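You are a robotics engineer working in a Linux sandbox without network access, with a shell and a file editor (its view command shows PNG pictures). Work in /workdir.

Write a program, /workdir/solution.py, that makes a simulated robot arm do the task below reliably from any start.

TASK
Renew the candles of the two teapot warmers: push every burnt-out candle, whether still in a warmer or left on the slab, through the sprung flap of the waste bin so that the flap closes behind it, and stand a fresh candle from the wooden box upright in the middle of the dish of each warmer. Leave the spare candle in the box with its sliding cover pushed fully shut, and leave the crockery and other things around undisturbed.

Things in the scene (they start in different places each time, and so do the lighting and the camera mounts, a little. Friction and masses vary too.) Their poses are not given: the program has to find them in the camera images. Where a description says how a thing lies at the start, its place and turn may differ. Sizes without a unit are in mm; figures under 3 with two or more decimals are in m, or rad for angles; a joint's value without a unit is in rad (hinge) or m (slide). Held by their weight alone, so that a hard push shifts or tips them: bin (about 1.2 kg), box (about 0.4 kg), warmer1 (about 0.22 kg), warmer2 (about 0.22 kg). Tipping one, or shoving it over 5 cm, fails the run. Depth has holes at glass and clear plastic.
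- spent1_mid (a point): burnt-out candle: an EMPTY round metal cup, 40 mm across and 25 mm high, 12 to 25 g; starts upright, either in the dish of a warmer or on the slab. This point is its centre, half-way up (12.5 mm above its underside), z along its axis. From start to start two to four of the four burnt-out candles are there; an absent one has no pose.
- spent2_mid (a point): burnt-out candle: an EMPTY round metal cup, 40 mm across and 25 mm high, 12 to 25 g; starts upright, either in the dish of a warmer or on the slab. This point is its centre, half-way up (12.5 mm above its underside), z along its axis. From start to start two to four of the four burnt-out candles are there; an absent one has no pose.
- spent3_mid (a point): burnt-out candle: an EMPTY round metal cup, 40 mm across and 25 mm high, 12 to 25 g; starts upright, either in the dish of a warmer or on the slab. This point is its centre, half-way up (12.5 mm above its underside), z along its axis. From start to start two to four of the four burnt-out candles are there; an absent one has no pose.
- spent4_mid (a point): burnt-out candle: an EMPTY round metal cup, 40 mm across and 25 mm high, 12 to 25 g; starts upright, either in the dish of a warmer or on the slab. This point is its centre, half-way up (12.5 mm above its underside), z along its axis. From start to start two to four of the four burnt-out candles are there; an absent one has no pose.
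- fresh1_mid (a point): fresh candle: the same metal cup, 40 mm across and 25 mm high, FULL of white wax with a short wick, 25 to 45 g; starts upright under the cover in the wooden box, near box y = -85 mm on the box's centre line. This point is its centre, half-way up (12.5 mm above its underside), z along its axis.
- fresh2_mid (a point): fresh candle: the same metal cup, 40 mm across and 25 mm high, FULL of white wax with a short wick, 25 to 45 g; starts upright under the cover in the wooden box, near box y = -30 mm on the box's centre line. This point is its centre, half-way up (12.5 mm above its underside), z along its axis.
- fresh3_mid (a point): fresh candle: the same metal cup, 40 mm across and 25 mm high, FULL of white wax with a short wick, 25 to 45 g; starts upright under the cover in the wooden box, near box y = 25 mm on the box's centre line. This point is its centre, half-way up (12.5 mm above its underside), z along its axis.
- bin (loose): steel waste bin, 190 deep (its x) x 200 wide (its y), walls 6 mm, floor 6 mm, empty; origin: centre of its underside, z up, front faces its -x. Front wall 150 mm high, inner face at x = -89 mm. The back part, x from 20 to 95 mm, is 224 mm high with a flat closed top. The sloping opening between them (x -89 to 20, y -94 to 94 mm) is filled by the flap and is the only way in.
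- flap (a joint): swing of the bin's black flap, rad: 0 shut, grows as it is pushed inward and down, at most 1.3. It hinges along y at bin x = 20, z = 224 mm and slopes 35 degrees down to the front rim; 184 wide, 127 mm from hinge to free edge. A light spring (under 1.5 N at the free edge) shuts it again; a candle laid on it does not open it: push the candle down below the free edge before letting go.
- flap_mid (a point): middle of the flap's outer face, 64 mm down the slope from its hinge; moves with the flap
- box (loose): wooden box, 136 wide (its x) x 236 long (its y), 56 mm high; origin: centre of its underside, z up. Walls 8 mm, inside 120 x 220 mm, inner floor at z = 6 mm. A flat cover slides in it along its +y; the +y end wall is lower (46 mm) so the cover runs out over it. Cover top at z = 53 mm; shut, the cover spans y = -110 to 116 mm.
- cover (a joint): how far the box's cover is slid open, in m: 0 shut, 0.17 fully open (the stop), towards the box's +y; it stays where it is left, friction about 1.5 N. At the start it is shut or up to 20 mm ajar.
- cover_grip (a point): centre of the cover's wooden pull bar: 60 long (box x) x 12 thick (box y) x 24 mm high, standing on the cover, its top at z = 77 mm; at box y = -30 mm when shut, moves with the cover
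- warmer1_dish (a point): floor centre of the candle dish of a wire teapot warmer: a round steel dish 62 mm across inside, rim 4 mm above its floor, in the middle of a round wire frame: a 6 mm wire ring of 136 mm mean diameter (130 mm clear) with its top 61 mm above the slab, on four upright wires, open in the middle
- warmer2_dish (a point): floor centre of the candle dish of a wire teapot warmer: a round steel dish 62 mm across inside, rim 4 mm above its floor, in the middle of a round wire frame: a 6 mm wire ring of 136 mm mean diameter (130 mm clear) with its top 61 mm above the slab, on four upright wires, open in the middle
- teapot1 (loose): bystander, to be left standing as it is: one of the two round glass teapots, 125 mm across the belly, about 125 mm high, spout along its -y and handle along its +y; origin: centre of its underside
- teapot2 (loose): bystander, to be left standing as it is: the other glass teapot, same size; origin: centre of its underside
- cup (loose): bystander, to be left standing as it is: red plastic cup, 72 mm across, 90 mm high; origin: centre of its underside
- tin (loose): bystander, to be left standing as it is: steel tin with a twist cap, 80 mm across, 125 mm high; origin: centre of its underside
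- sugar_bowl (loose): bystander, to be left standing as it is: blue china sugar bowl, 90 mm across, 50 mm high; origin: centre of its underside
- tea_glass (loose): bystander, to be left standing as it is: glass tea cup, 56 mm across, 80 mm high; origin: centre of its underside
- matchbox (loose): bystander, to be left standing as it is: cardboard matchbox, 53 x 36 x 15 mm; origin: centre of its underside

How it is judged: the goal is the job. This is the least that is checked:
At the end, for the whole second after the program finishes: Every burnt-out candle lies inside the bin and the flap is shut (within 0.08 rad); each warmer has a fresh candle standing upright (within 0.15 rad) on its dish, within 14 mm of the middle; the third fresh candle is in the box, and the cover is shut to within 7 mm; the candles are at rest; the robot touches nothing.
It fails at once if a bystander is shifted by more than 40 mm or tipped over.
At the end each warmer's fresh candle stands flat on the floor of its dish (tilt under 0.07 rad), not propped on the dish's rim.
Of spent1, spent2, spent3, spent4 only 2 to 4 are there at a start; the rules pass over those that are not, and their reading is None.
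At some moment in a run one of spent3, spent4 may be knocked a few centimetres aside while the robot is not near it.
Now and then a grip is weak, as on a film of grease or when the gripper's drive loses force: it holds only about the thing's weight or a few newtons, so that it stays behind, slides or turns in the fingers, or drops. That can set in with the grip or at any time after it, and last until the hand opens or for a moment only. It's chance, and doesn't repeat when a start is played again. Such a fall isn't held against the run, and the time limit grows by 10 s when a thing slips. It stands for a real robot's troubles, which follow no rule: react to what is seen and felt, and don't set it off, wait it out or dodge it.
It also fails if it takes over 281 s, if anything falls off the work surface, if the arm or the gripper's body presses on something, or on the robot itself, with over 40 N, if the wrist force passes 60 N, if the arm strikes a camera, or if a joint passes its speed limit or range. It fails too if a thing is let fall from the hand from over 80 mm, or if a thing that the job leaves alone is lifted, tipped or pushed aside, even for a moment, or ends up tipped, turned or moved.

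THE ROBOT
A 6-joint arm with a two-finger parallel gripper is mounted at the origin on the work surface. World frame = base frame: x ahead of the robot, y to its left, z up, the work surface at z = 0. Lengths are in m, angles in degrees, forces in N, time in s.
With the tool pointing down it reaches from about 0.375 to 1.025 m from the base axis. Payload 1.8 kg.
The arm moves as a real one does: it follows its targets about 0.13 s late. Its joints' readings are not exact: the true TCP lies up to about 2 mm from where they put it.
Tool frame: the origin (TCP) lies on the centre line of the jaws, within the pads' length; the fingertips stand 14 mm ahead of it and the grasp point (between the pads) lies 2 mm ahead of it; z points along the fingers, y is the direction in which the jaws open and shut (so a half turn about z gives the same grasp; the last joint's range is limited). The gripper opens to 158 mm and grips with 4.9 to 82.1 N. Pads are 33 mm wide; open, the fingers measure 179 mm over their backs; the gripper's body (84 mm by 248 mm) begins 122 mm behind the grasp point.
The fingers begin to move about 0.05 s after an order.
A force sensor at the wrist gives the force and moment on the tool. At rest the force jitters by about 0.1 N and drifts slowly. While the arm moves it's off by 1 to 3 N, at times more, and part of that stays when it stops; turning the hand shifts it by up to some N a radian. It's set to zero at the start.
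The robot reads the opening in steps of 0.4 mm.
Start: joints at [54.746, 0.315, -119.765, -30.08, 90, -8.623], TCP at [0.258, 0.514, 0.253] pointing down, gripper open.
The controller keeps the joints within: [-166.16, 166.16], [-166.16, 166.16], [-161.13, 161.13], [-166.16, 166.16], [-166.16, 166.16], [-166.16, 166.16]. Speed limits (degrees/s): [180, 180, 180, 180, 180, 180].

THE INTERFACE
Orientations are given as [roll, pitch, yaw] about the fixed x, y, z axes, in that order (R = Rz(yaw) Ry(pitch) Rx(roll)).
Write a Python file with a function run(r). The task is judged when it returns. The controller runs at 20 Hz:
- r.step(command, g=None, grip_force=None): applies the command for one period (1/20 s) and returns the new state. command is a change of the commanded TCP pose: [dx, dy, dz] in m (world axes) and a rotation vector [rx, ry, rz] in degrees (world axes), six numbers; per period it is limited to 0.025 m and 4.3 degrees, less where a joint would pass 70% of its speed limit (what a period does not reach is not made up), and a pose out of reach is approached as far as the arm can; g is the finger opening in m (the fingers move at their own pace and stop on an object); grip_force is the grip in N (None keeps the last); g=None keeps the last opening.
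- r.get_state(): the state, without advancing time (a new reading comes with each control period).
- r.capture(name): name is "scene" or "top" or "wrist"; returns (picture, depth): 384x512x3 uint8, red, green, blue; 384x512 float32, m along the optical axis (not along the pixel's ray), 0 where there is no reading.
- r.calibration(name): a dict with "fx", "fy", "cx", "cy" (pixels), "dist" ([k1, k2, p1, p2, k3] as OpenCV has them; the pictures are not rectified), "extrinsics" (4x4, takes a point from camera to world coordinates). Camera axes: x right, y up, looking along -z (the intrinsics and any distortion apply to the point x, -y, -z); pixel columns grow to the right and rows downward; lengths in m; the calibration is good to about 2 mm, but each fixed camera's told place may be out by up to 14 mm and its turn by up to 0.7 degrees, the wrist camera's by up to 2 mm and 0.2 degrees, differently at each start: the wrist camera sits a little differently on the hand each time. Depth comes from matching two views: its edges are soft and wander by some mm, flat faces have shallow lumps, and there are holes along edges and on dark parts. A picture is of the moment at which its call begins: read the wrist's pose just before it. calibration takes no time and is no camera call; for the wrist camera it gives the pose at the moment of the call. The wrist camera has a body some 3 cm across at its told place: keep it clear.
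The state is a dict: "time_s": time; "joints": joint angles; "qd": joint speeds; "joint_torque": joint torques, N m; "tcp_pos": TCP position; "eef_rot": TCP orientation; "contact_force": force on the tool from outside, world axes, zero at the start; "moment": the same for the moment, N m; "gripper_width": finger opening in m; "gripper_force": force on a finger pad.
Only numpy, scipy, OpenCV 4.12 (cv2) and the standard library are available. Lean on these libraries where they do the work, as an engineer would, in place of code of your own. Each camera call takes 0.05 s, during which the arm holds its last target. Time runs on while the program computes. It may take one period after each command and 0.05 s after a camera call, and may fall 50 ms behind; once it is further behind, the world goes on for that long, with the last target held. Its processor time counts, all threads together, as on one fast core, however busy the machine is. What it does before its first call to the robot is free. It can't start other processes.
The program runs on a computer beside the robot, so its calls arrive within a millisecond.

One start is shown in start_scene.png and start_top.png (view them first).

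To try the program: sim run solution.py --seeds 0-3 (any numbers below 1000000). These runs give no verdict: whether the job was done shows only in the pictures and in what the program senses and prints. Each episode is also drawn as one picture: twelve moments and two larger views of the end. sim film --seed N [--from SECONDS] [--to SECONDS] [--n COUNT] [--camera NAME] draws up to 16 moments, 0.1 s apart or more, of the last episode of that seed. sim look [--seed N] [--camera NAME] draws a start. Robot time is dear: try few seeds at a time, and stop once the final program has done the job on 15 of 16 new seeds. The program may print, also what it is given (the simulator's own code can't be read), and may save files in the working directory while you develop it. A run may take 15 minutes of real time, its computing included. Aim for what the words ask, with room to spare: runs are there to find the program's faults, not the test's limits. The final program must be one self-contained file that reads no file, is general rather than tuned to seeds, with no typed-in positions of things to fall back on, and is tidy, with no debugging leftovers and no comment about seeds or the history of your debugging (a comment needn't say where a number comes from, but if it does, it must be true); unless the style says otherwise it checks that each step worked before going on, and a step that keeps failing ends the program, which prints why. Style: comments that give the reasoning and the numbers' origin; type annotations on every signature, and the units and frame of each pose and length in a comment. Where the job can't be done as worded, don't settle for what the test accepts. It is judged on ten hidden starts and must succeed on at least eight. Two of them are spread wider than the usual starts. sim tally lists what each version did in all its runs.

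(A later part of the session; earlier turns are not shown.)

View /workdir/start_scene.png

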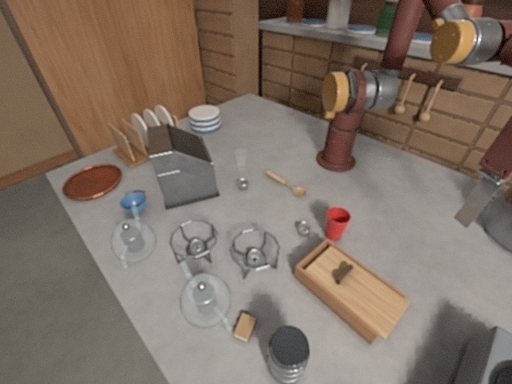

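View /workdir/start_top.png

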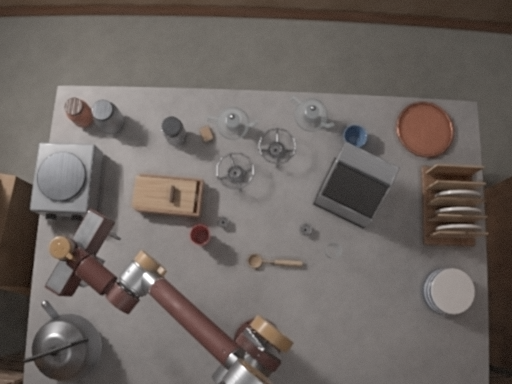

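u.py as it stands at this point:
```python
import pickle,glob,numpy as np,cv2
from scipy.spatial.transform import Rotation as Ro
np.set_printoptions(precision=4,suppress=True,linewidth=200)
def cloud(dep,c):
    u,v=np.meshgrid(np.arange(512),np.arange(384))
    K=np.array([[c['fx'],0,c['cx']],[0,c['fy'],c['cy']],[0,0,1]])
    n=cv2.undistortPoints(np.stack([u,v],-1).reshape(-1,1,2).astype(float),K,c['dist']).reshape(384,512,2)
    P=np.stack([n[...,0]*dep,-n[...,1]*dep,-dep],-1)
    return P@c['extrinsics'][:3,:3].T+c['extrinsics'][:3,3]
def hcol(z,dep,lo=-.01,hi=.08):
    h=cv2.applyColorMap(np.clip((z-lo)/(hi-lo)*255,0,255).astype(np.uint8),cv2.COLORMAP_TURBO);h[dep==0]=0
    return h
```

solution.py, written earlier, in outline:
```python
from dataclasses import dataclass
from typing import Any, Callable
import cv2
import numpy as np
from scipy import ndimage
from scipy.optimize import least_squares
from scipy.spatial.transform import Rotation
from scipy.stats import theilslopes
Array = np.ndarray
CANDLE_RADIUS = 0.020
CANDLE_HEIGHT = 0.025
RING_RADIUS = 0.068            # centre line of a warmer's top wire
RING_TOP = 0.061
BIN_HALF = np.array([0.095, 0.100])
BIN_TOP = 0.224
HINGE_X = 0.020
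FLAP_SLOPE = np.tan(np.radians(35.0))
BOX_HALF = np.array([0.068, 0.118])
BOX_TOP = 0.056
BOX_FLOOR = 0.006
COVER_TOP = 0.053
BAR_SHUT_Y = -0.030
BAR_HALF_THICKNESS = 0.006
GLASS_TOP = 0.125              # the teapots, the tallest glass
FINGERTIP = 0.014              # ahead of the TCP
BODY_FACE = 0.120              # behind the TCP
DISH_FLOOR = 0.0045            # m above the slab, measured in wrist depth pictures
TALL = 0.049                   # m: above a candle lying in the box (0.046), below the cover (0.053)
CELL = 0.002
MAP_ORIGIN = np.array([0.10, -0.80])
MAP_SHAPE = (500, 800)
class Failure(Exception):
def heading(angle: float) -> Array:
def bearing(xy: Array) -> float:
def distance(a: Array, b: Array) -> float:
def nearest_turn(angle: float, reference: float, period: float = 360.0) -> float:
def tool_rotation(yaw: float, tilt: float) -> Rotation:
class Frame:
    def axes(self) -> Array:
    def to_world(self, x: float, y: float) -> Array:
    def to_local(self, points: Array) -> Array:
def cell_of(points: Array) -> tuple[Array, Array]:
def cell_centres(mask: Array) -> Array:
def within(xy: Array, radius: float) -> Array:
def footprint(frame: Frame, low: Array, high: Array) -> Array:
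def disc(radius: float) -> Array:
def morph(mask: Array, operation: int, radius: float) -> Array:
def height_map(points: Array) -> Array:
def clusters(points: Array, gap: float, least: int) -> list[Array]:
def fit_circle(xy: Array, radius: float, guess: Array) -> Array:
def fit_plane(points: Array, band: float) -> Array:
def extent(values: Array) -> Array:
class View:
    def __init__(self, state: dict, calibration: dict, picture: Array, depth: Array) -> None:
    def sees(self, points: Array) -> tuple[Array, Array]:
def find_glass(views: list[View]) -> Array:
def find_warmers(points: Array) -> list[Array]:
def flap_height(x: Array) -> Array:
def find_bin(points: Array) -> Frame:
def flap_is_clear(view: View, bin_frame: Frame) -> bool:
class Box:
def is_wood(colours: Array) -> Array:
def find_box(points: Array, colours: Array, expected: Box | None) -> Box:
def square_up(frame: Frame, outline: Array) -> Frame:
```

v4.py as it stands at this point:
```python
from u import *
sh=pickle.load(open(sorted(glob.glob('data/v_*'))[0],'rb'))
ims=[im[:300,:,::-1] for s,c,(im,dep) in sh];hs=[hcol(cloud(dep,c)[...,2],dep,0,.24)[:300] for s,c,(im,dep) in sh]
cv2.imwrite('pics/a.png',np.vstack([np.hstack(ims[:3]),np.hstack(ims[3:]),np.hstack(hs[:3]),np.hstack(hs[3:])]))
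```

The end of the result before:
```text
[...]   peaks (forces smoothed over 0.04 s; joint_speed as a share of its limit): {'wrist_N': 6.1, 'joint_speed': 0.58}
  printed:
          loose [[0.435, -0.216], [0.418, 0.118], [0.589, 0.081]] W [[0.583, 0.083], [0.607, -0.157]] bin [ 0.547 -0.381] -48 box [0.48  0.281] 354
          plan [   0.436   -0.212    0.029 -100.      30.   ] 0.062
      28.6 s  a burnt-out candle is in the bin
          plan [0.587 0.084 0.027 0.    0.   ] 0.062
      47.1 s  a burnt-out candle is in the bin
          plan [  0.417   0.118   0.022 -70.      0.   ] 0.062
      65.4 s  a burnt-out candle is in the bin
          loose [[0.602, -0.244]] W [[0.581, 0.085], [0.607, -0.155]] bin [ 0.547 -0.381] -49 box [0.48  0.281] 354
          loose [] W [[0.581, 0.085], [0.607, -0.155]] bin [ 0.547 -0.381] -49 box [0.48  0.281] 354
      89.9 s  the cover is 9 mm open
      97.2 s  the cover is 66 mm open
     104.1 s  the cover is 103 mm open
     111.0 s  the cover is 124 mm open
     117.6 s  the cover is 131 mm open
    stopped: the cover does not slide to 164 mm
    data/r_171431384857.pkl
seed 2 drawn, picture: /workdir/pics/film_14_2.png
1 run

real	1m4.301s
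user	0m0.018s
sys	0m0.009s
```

```bash
cd /workdir; cat > lg.py <<'E'
from u import *
import sys
sh,L=pickle.load(open(sys.argv[1],'rb'))
a,b=float(sys.argv[2]),float(sys.argv[3]);k=int(sys.argv[4]) if len(sys.argv)>4 else 2
np.set_printoptions(precision=1)
for l in L[(L[:,0]>=a)&(L[:,0]<=b)][::k]: print('%.2f'%l[0],l[1:4]*1000,'err',(l[1:4]-l[10:13])*1000,'F',l[4:7],'w %.1f %.1f'%(l[7]*1000,l[8]))
E
cat > sh.py <<'E'
from u import *
import sys
sh,L=pickle.load(open(sys.argv[1],'rb'))
a,b=float(sys.argv[2]),float(sys.argv[3])
ims=[]
for s,c,(im,dep) in sh:
    if a<=s['time_s']<=b:
        x=np.vstack([im[:290,:,::-1],hcol(cloud(dep,c)[...,2],dep,0,float(sys.argv[4]) if len(sys.argv)>4 else .08)[:290]]).copy()
        cv2.putText(x,'%.1f'%s['time_s'],(5,20),0,.7,(0,255,255),2);ims.append(x)
ims=ims[:8]
while len(ims)>4 and len(ims)%4: ims.append(ims[0]*0)
cv2.imwrite('pics/a.png',np.vstack([np.hstack(ims[i:i+4]) for i in range(0,len(ims),4)]))
E
f=data/r_171431384857.pkl; python3 lg.py $f 90 96.5; python3 sh.py $f 85 120
```

View /workdir/pics/a.png

View /workdir/pics/film_14_2.png

```text
90.03 [404.4 246.4 189.9] err [-0.1  0.1 -0.1] F [-0.3 -0.5 -1. ] w 34.1 0.0
90.13 [405.7 247.  189.2] err [-3.3 -0.5  2.6] F [-0.3 -0.9  0. ] w 34.1 0.0
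90.23 [409.5 248.5 181.4] err [-10.7  -2.2   3.8] F [-2.1 -1.2 -1.6] w 34.1 0.0
90.33 [420.5 252.6 171.2] err [-14.9  -2.4   5.5] F [-1.8 -0.6 -1. ] w 34.1 0.0
90.43 [435.1 258.1 159.2] err [-16.2  -1.4   6.1] F [ 0.2 -0.5 -0.8] w 34.1 0.0
90.53 [449.3 262.5 146.5] err [-15.5  -0.8   4. ] F [ 0.9 -0.4 -1.4] w 34.1 0.0
90.63 [460.9 265.9 136.3] err [-12.2   0.3   0.3] F [ 0.8 -0.5 -2.4] w 34.1 0.0
90.73 [466.8 267.3 131. ] err [-7.5  1.4 -4. ] F [ 0.3 -0.2 -2.2] w 34.1 0.0
90.83 [470.3 267.7 132.4] err [-4.   1.8 -2.6] F [ 0.1 -0.2 -0.6] w 34.1 0.0
90.93 [472.2 267.4 133.5] err [-2.1  1.5 -1.5] F [-0.1 -0.5 -0.8] w 34.1 0.0
91.03 [472.7 266.7 133.6] err [-1.6  0.8 -1.4] F [-0.1 -0.3 -1.5] w 34.1 0.0
91.13 [473.3 266.3 133.9] err [-0.9  0.3 -1.1] F [ 0.1 -0.5 -1.3] w 34.1 0.0
91.23 [473.6 266.2 134. ] err [-0.7  0.2 -1. ] F [-0.3 -0.4 -1.2] w 34.1 0.0
91.33 [473.7 266.  134. ] err [-0.5  0.1 -0.3] F [-0.3 -0.4 -1.1] w 34.1 0.0
91.43 [475.5 266.8 134.8] err [1.3 0.9 5.4] F [-0.6 -0.9 -0.6] w 34.1 0.0
91.53 [478.9 267.8 131.6] err [ 4.6  1.9 10.8] F [ 0.7 -0.1  0.7] w 34.1 0.0
91.63 [477.1 267.4 120.6] err [ 2.9  1.5 10.4] F [-0.4 -0.2 -1.8] w 34.1 0.0
91.73 [475.7 266.8 108. ] err [1.4 0.8 9.2] F [-0.8 -0.1 -1.8] w 34.1 0.0
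91.83 [476.  266.8  97. ] err [1.8 0.9 8.8] F [ 0.1  0.2 -1.5] w 34.1 0.0
91.93 [475.6 266.7  86.5] err [1.4 0.8 6.9] F [-0.9 -0.4 -1.5] w 34.1 0.0
92.03 [475.1 266.5  78.5] err [0.8 0.6 3.8] F [-0.2 -0.2 -1.8] w 34.1 0.0
92.13 [474.3 266.1  74.3] err [ 0.  -0.1  0.3] F [-0.4 -0.9 -2. ] w 34.1 0.0
92.23 [475.  266.5  74.2] err [ 0.5 -2.   0.2] F [ 0.3 -0.2 -0.9] w 34.1 0.0
92.33 [474.2 266.6  72.8] err [-0.9 -6.3 -1.2] F [ 0.2 -1.7 -1.5] w 34.1 0.0
92.43 [474.9 271.8  72.9] err [-0.9 -7.2 -1.1] F [ 0.3 -1.2 -2.1] w 34.1 0.0
92.53 [477.8 279.3  74.5] err [ 1.1 -7.4  0.5] F [ 0.5 -2.  -1.8] w 34.1 0.8
92.63 [478.5 287.8  74.3] err [ 0.7 -8.   0.3] F [ 0.2 -2.  -0.2] w 34.1 0.9
92.73 [479.  298.1  74.2] err [ 0.1 -7.7  0.2] F [ 0.6 -2.3 -0.1] w 34.1 0.8
92.83 [479.6 308.9  73.9] err [-0.6 -7.8 -0.1] F [-0.5 -1.6  0.6] w 34.1 0.8
92.93 [480.5 320.3  73.7] err [-1.1 -7.8 -0.3] F [ 0.5 -2.1  0.3] w 34.1 0.8
93.03 [481.6 332.   73.6] err [-1.3 -7.9 -0.4] F [ 0.4 -2.6  0.4] w 34.1 0.8
93.13 [482.9 343.8  73.5] err [-1.4 -7.9 -0.5] F [-0.3 -2.1  0.5] w 34.1 0.8
93.23 [484.3 355.6  73.6] err [-1.4 -7.7 -0.4] F [-1.3 -1.9  1.2] w 34.1 0.8
93.33 [485.6 367.   73.5] err [-1.4 -7.5 -0.5] F [ 0.1 -2.3  0.4] w 34.1 0.8
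93.43 [486.9 378.   73.5] err [-1.4 -7.1 -0.5] F [-0.3 -1.8 -0. ] w 34.1 0.8
93.53 [488.1 388.2  73.5] err [-1.3 -6.4 -0.5] F [-1.1 -1.6  0.7] w 34.1 0.8
93.63 [489.2 397.4  73.5] err [-1.2 -5.6 -0.5] F [-0.4 -2.7  1.2] w 34.1 0.8
93.73 [490.1 405.3  73.5] err [-1.1 -4.6 -0.5] F [ 0.1 -2.2  0.6] w 34.1 0.8
93.83 [490.9 411.8  73.5] err [-1.  -3.4 -0.5] F [-0.4 -2.5  0.7] w 34.1 0.8
93.93 [491.4 416.5  73.5] err [-0.8 -2.1 -0.5] F [-0.8 -1.6  0.1] w 34.1 0.8
94.03 [491.7 419.1  73.6] err [-0.6 -0.6 -0.4] F [-0.2 -1.8 -0.3] w 34.1 0.7
94.13 [491.7 420.   73.5] err [-0.6 -0.2 -0.5] F [-0.6 -2.1  0.1] w 34.1 0.8
94.23 [491.8 420.6  73.5] err [-0.7 -0.7 -0.5] F [-0.8 -2.1  0.2] w 34.1 0.8
94.33 [492.  421.9  73.5] err [-0.7 -1.  -0.5] F [-0.7 -2.  -0.1] w 34.1 0.8
94.43 [492.2 423.7  73.5] err [-0.8 -1.1 -0.5] F [-1.  -2.  -0.2] w 34.1 0.8
94.53 [492.4 425.6  73.6] err [-0.8 -1.  -0.4] F [-1.  -1.6 -0.1] w 34.1 0.8
94.63 [492.7 427.5  73.6] err [-0.6 -0.9 -0.4] F [-0.1 -1.4 -1. ] w 34.1 0.6
94.73 [492.9 429.2  73.6] err [-0.6 -0.6 -0.4] F [-0.4 -1.7 -1.1] w 34.1 0.6
94.83 [493.  430.4  73.6] err [-0.6 -0.1 -0.4] F [-0.7 -1.5 -1.5] w 34.1 0.6
94.93 [493.  431.   73.6] err [-0.6  0.3 -0.4] F [-0.3 -1.7 -1.3] w 34.1 0.6
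95.03 [493.1 431.   73.6] err [-0.6  0.4 -0.4] F [-0.4 -1.7 -1.6] w 34.1 0.6
95.13 [493.1 431.   73.6] err [-0.5  0.4 -0.4] F [-0.4 -1.8 -1.5] w 34.1 0.6
95.23 [493.1 431.   73.6] err [-0.4  1.5 -0.4] F [-0.4 -1.8 -1.5] w 34.1 0.6
95.33 [492.9 431.   73.6] err [ 0.2  7.5 -0.4] F [ 0.6 -0.6 -0.3] w 34.1 0.1
95.43 [489.1 426.3  71.3] err [-3.3  6.6 -2.7] F [-1.  -0.6 -2.1] w 34.1 0.0
95.53 [488.7 422.   72.3] err [-3.6  2.3 -8.1] F [-0.2 -0.9 -3. ] w 34.1 0.0
95.63 [490.7 421.9  83.7] err [ -1.7   2.2 -11.8] F [ 0.4  1.  -1.2] w 34.1 0.0
95.73 [488.6 420.   97.7] err [ -3.8   0.2 -15.9] F [-1.7 -1.6 -2.4] w 34.1 0.0
95.83 [490.  420.7 116.4] err [ -2.4   1.  -12.3] F [-0.8 -0.9 -0. ] w 34.1 0.0
95.93 [491.1 421.5 130.6] err [-1.2  1.8 -4.4] F [-1.  -0.   0.9] w 34.1 0.0
96.03 [490.4 419.6 135.1] err [ 1.2  5.6 -1.7] F [-0.2  0.2 -2.1] w 34.1 0.0
96.13 [487.7 411.  139.5] err [ 6.9 12.3 -2.4] F [ 1.8  0.4 -2.1] w 34.1 0.0
96.23 [478.  393.3 144.7] err [ 9.3 17.  -4.6] F [ 1.  -1.1 -1.5] w 34.1 0.0
96.33 [465.5 369.8 152.6] err [11.2 19.8 -5.3] F [ 0.8  0.1 -1.1] w 34.1 0.0
96.43 [451.3 343.2 162.1] err [12.2 20.9 -5. ] F [-0.6  0.8 -1.6] w 34.1 0.0
```

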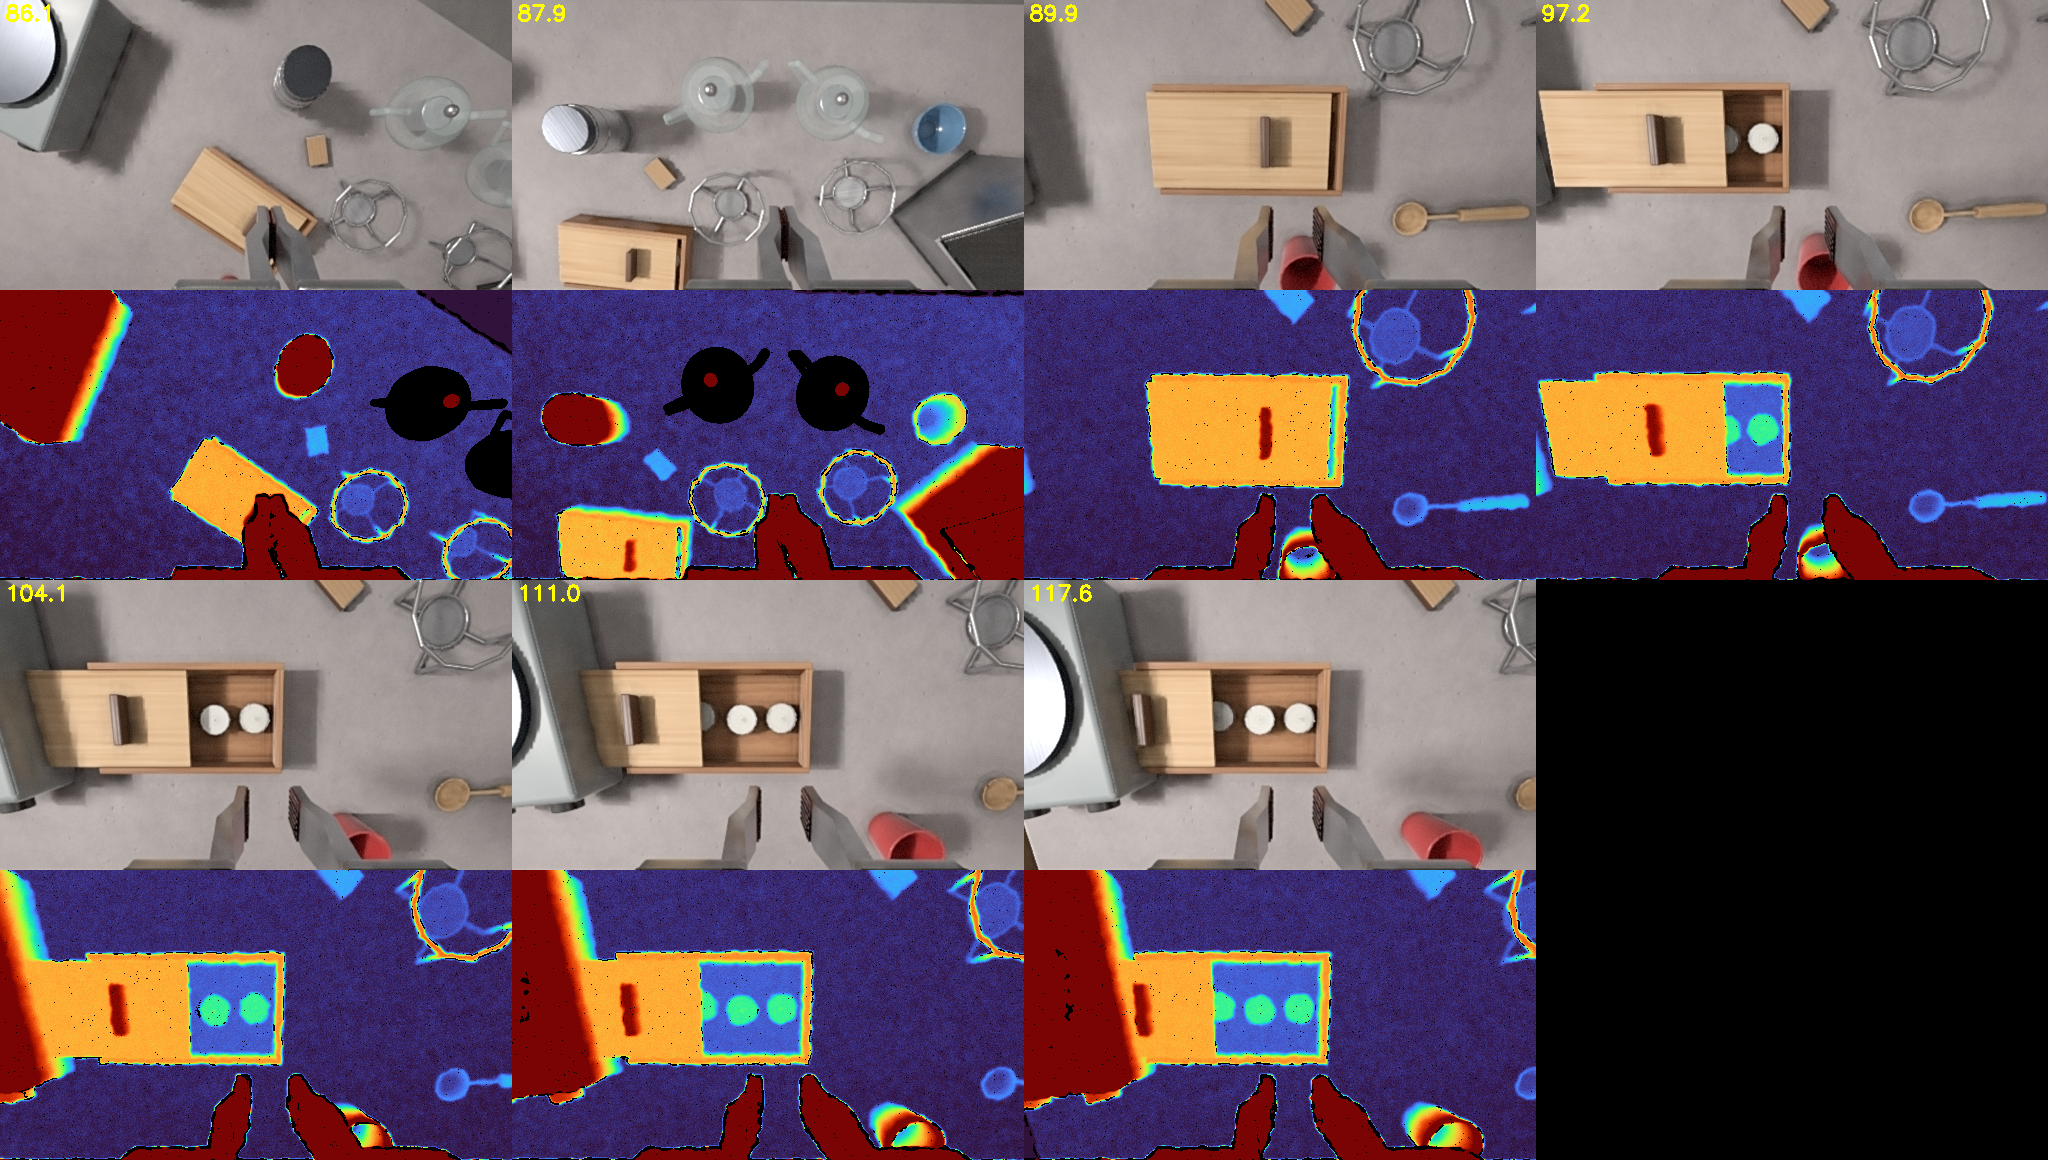

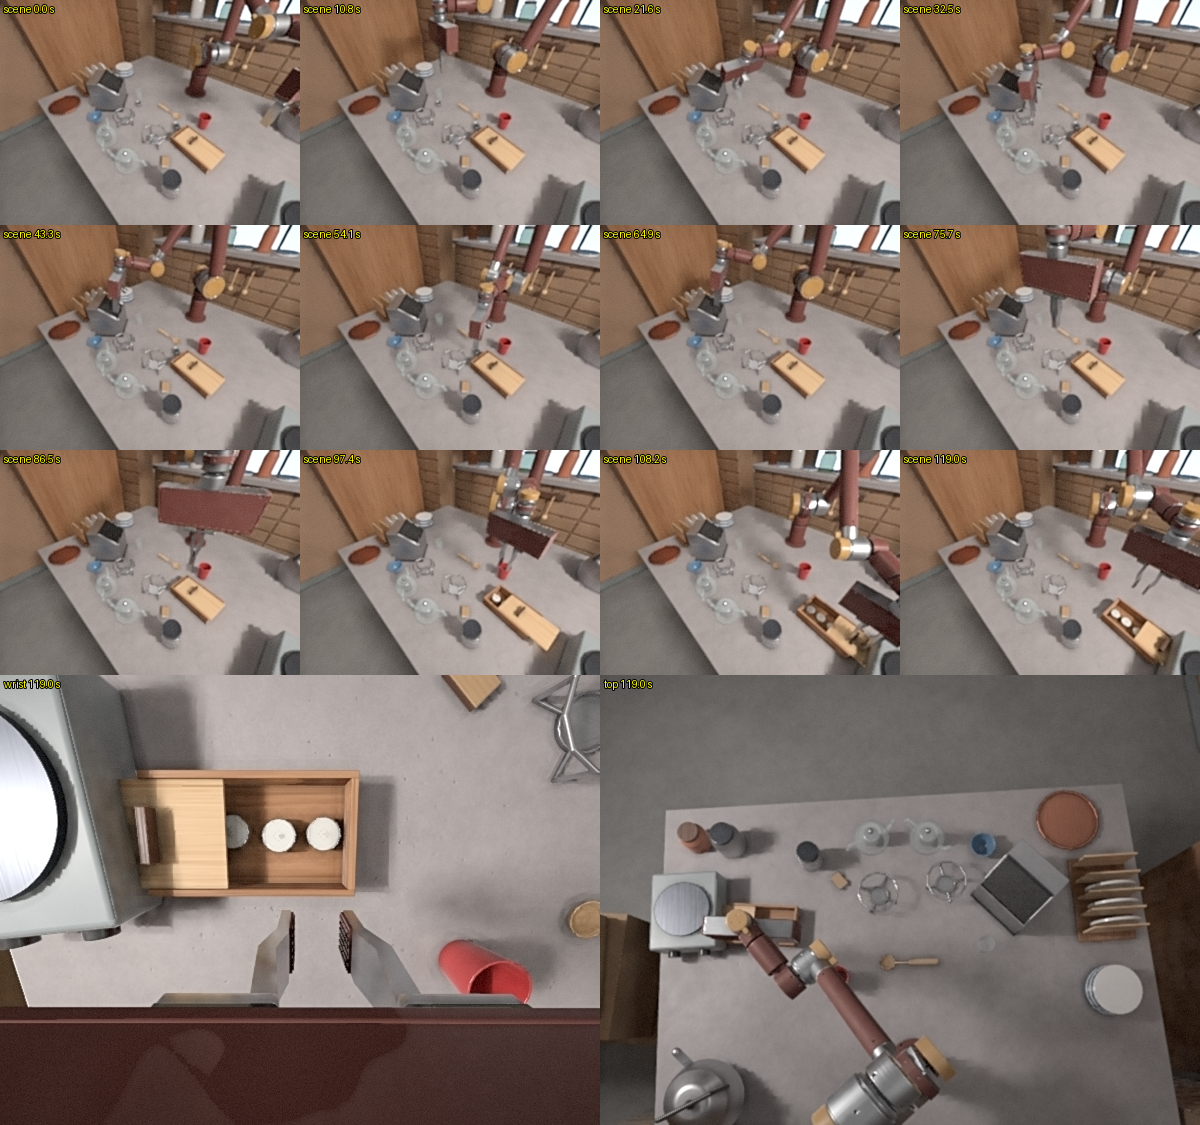

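```bash
cd /workdir; cat > off.py <<'E'
from u import *
import solution as S
from solution import *
def load(f):
    sh,L=pickle.load(open(f,'rb'))
    V=[View(s,c,*x) for s,c,x in sh];T=[s['time_s'] for s,c,x in sh]
    class A:
        state={'time_s':0}
        def __init__(s,r):pass
        def camera_offset(s):pass
        def move_freely(s,*a):pass
        def at_height(s,*a):pass
    S.Arm=A; Job.survey=lambda s:V[:len(SURVEY)]
    return Job(None),V,T,sh,L
def patch(H,xy,r=.2,k=4,hi=.24):
    a,b=cell_of(np.array(xy));n=int(r/CELL);p=H[a-n:a+n,b-n:b+n][::-1,::-1]
    return cv2.resize(hcol(p,p+1,0,hi),None,fx=k,fy=k,interpolation=0)
E
cat > t2.py <<'E'
from off import *
J,V,T,sh,L=load('data/r_171431384857.pkl');print(np.round(T,1))
for v,t in zip(V,T): print(round(t,1),[(c.xy.round(3),c.kind) for c in J.candles_in(v)])
ims=[patch(J.obstacles(V[7]),[.435,-.216])]
for v in V:
    if any(distance(c.xy,np.array([.602,-.244]))<.02 for c in J.candles_in(v)): ims.append(patch(v.heights,[.602,-.244],.1,8,.07))
cv2.imwrite('pics/a.png',np.hstack(ims))
E
python3 t2.py; python3 lg.py data/r_171431384857.pkl 39.5 48 3
```

View /workdir/pics/a.png

```text
[  2.    3.4   4.8   6.4   7.8   9.6  12.1  14.5  30.   32.3  34.   48.7  52.   67.   68.4  69.9  71.8  73.2  74.9  76.7  78.2  79.8  81.1  83.   84.4  86.1  87.9  89.9  97.2 104.1 111.  117.6]
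2.0 [(array([0.417, 0.116]), 'empty'), (array([0.587, 0.08 ]), 'empty')]
3.4 [(array([0.586, 0.084]), 'empty')]
4.8 [(array([0.588, 0.085]), 'empty')]
6.5 []
7.8 [(array([0.422, 0.116]), 'empty'), (array([ 0.435, -0.216]), 'empty')]
9.7 [(array([0.418, 0.118]), 'empty'), (array([ 0.432, -0.218]), 'empty'), (array([0.589, 0.081]), 'empty')]
12.1 [(array([ 0.435, -0.215]), 'empty')]
14.5 [(array([ 0.435, -0.216]), 'empty')]
30.1 []
32.3 []
34.0 [(array([0.587, 0.084]), 'empty')]
48.7 []
52.0 [(array([0.417, 0.118]), 'empty')]
67.0 []
68.4 []
69.9 []
71.8 []
73.2 []
74.9 [(array([ 0.602, -0.244]), 'empty')]
76.7 []
78.2 []
79.8 []
81.1 []
83.0 []
84.4 []
86.1 []
87.9 []
89.9 []
97.2 []
104.1 [(array([0.489, 0.404]), 'full'), (array([0.485, 0.347]), 'full')]
111.0 []
117.6 []
39.53 [585.7  84.2 134. ] err [-1.2  0.  -1. ] F [-0.3 -0.4 -1.6] w 39.6 20.0
39.68 [584.9  84.  134.8] err [-2.  -0.1 -6.7] F [-0.2 -0.9 -3.3] w 39.6 20.0
39.83 [584.5  84.2 152.7] err [ -2.4  -0.  -16.8] F [ 0.3 -0.8 -2.5] w 39.6 20.0
39.98 [585.9  84.2 187.6] err [ -1.1   0.  -19.2] F [-0.5 -0.2 -2. ] w 39.6 20.0
40.13 [586.8  84.3 224.8] err [ -0.1   0.1 -14.6] F [ 0.1 -1.4 -0.7] w 39.6 20.0
40.28 [587.6  84.3 250.2] err [ 0.7  0.1 -3.2] F [-0.3 -0.3 -0. ] w 39.6 20.0
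40.43 [585.8  81.8 253.6] err [0.8 8.5 0.2] F [-0.6  2.3 -2.4] w 39.6 20.0
40.58 [581.4  60.3 252.8] err [ 1.3 16.7 -0.6] F [ 0.6  1.1 -2.6] w 39.6 20.0
40.73 [575.2  23.  252.6] err [ 2.4 23.  -0.7] F [0.1 1.2 0.3] w 39.6 20.0
40.88 [567.4 -25.3 252.9] err [ 3.5 27.7 -0.5] F [ 1.  -0.2 -1.4] w 39.6 20.0
41.03 [558.3 -81.  253.1] err [ 4.1 29.6 -0.3] F [-1.8 -0.6 -1.6] w 39.6 20.0
41.18 [ 548.6 -139.   253.2] err [ 4.2 29.3 -0.1] F [-0.9 -0.1 -1.6] w 39.6 20.0
41.33 [ 540.1 -194.8  257.1] err [ 4.5 26.4  3.8] F [ 0.7  0.3 -0.1] w 39.6 20.0
41.48 [ 531.3 -243.4  256.7] err [ 3.1 21.5  3.4] F [-0.1 -0.8 -2.5] w 39.6 20.0
41.63 [ 523.1 -279.   253.9] err [-0.2 15.5  0.6] F [ 0.7 -2.  -2.4] w 39.6 20.0
41.78 [ 519.6 -299.7  252.5] err [-1.8  5.7 -0.9] F [-1.  -1.7 -2. ] w 39.6 20.0
41.93 [ 522.1 -304.9  251.3] err [0.7 0.5 7.8] F [-0.7  0.3 -0.9] w 39.6 20.0
42.08 [ 523.2 -306.   237.2] err [ 1.8 -0.6 10.2] F [-1.1  0.1 -1.5] w 39.6 20.0
42.23 [ 521.4 -304.9  222.9] err [0.  0.5 0.8] F [-0.2 -0.3 -2.5] w 39.6 20.0
42.38 [ 522.  -305.5  222.9] err [ 0.6 -0.1  0.9] F [-0.1 -0.7 -0.8] w 39.6 20.0
42.53 [ 521.4 -305.1  222.1] err [0.  0.3 0.1] F [-0.3 -0.3 -1.3] w 39.6 20.0
42.68 [ 521.  -305.3  221.9] err [-0.4  0.1 -0.1] F [-0.5 -0.9 -1.3] w 39.6 20.0
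42.83 [ 521.3 -305.7  221.5] err [-0.6  0.2  2.1] F [-0.4 -0.4 -0.7] w 39.6 20.0
42.98 [ 522.1 -306.7  216.1] err [-1.1  0.7  3.9] F [-0.5 -0.6 -1.1] w 39.6 20.0
43.13 [ 523.5 -308.5  206.2] err [-1.5  1.1  5. ] F [-0.4 -0.6 -0.2] w 39.6 20.0
43.28 [ 525.7 -311.2  193.6] err [-1.8  1.2  6.2] F [-0.6 -0.5 -0.1] w 39.6 20.0
43.43 [ 528.3 -314.3  178.5] err [-2.   1.3  6.8] F [-0.1  1.  -1.1] w 39.6 20.0
43.58 [ 531.1 -317.7  162. ] err [-2.1  1.3  7.2] F [-0.4 -0.9 -0.5] w 39.6 20.0
43.73 [ 533.6 -320.9  144.6] err [-2.5  1.5  6.7] F [-0.7  0.2 -1. ] w 39.6 20.0
43.88 [ 535.  -323.3  126.4] err [-4.   2.4  4.7] F [-0.7 -0.6 -0.9] w 39.6 20.0
44.03 [ 535.9 -325.1  109. ] err [-5.6  3.6  1.8] F [-0.6 -0.1 -2.2] w 39.6 20.0
44.18 [ 540.5 -329.1   98.2] err [-3.2  2.   3.1] F [-0.3 -0.8 -1.7] w 39.6 20.0
44.33 [ 543.3 -331.7   89.1] err [-1.9  1.2  2.6] F [-0.9  0.3 -1.4] w 39.6 20.2
44.48 [ 544.6 -333.    83.1] err [-1.3  0.6  0.8] F [-0.9  0.1 -1.3] w 39.6 20.2
44.63 [ 545.2 -333.6   81.6] err [-0.8  0.2 -0.4] F [-0.9 -0.1 -1.5] w 39.6 20.3
44.78 [ 545.3 -333.6   81.7] err [-0.7  0.2 -0.3] F [-1.1 -0.  -1.5] w 39.6 20.4
44.93 [ 545.5 -333.5   81.8] err [-0.5  0.2 -0.2] F [-1.  -0.  -1.3] w 56.1 0.3
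45.08 [ 545.4 -333.5   81.7] err [-0.6  0.2 -0.3] F [-0.9  0.  -1.3] w 61.5 0.3
45.23 [ 545.4 -333.5   81.7] err [-0.6  0.2 -0.3] F [-1.1 -0.1 -1.2] w 61.9 0.3
45.38 [ 545.4 -333.6   81.8] err [-0.6  0.2 -0.2] F [-1.1  0.  -1.3] w 61.9 0.3
45.53 [ 545.4 -333.5   81.8] err [ 0.2 -0.6 -4.6] F [-0.7 -0.3 -1.9] w 61.9 0.3
45.68 [ 543.4 -331.7   92.7] err [  1.6  -2.8 -13.3] F [-1.4 -0.4 -4.6] w 61.9 1.1
45.83 [ 539.2 -328.5  119.5] err [  2.6  -5.6 -16. ] F [-2.5  1.  -3.8] w 61.9 0.1
45.98 [ 534.4 -324.8  154.2] err [  3.6  -8.6 -14.3] F [-0.2 -0.4 -0.8] w 61.9 0.2
46.13 [ 528.1 -318.4  186.1] err [  2.5  -8.2 -12. ] F [-1.2 -0.2  0.3] w 61.9 0.2
46.28 [ 521.8 -311.7  208.9] err [-0.4 -5.4 -8.8] F [-1.3 -0.2 -1.4] w 61.9 0.0
46.43 [ 520.  -309.3  221.5] err [-1.4 -3.9 -0.5] F [-1.1 -1.2  0.2] w 61.9 0.0
46.58 [ 519.1 -306.6  220.1] err [-2.3 -1.2 -2. ] F [-0.8 -1.  -2. ] w 61.9 0.0
46.73 [ 520.2 -305.8  220.7] err [-1.2 -0.4 -1.4] F [-0.7 -0.6 -1.2] w 61.9 0.0
46.88 [ 520.5 -305.2  220.7] err [-0.9  0.3 -1.4] F [-0.4 -0.6 -1.4] w 61.9 0.0
47.03 [ 520.9 -305.1  221.5] err [-0.5  0.3 -0.6] F [-0.4 -0.5 -1.2] w 61.9 0.0
47.18 [ 520.9 -305.   221.6] err [-0.5  0.4 -0.4] F [-0.4 -0.5 -1.5] w 61.9 0.0
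47.33 [ 519.8 -304.3  224. ] err [-1.6  1.1 -8. ] F [-0.8 -0.7 -3.3] w 61.9 0.0
47.48 [ 521.1 -305.2  241.1] err [-0.3  0.2 -7.4] F [-0.7 -0.9 -0.3] w 61.9 0.0
47.63 [ 521.5 -305.6  253.8] err [ 1.3  0.2 -0.2] F [-0.5 -0.8  0.3] w 61.9 0.0
47.78 [ 512.8 -303.3  253.9] err [ 6.8  7.3 -7. ] F [-0.8  1.2 -2.7] w 61.9 0.0
47.93 [ 497.3 -310.3  265. ] err [10.3  6.6 -5.4] F [-0.7  0.5 -1.2] w 61.9 0.0
```

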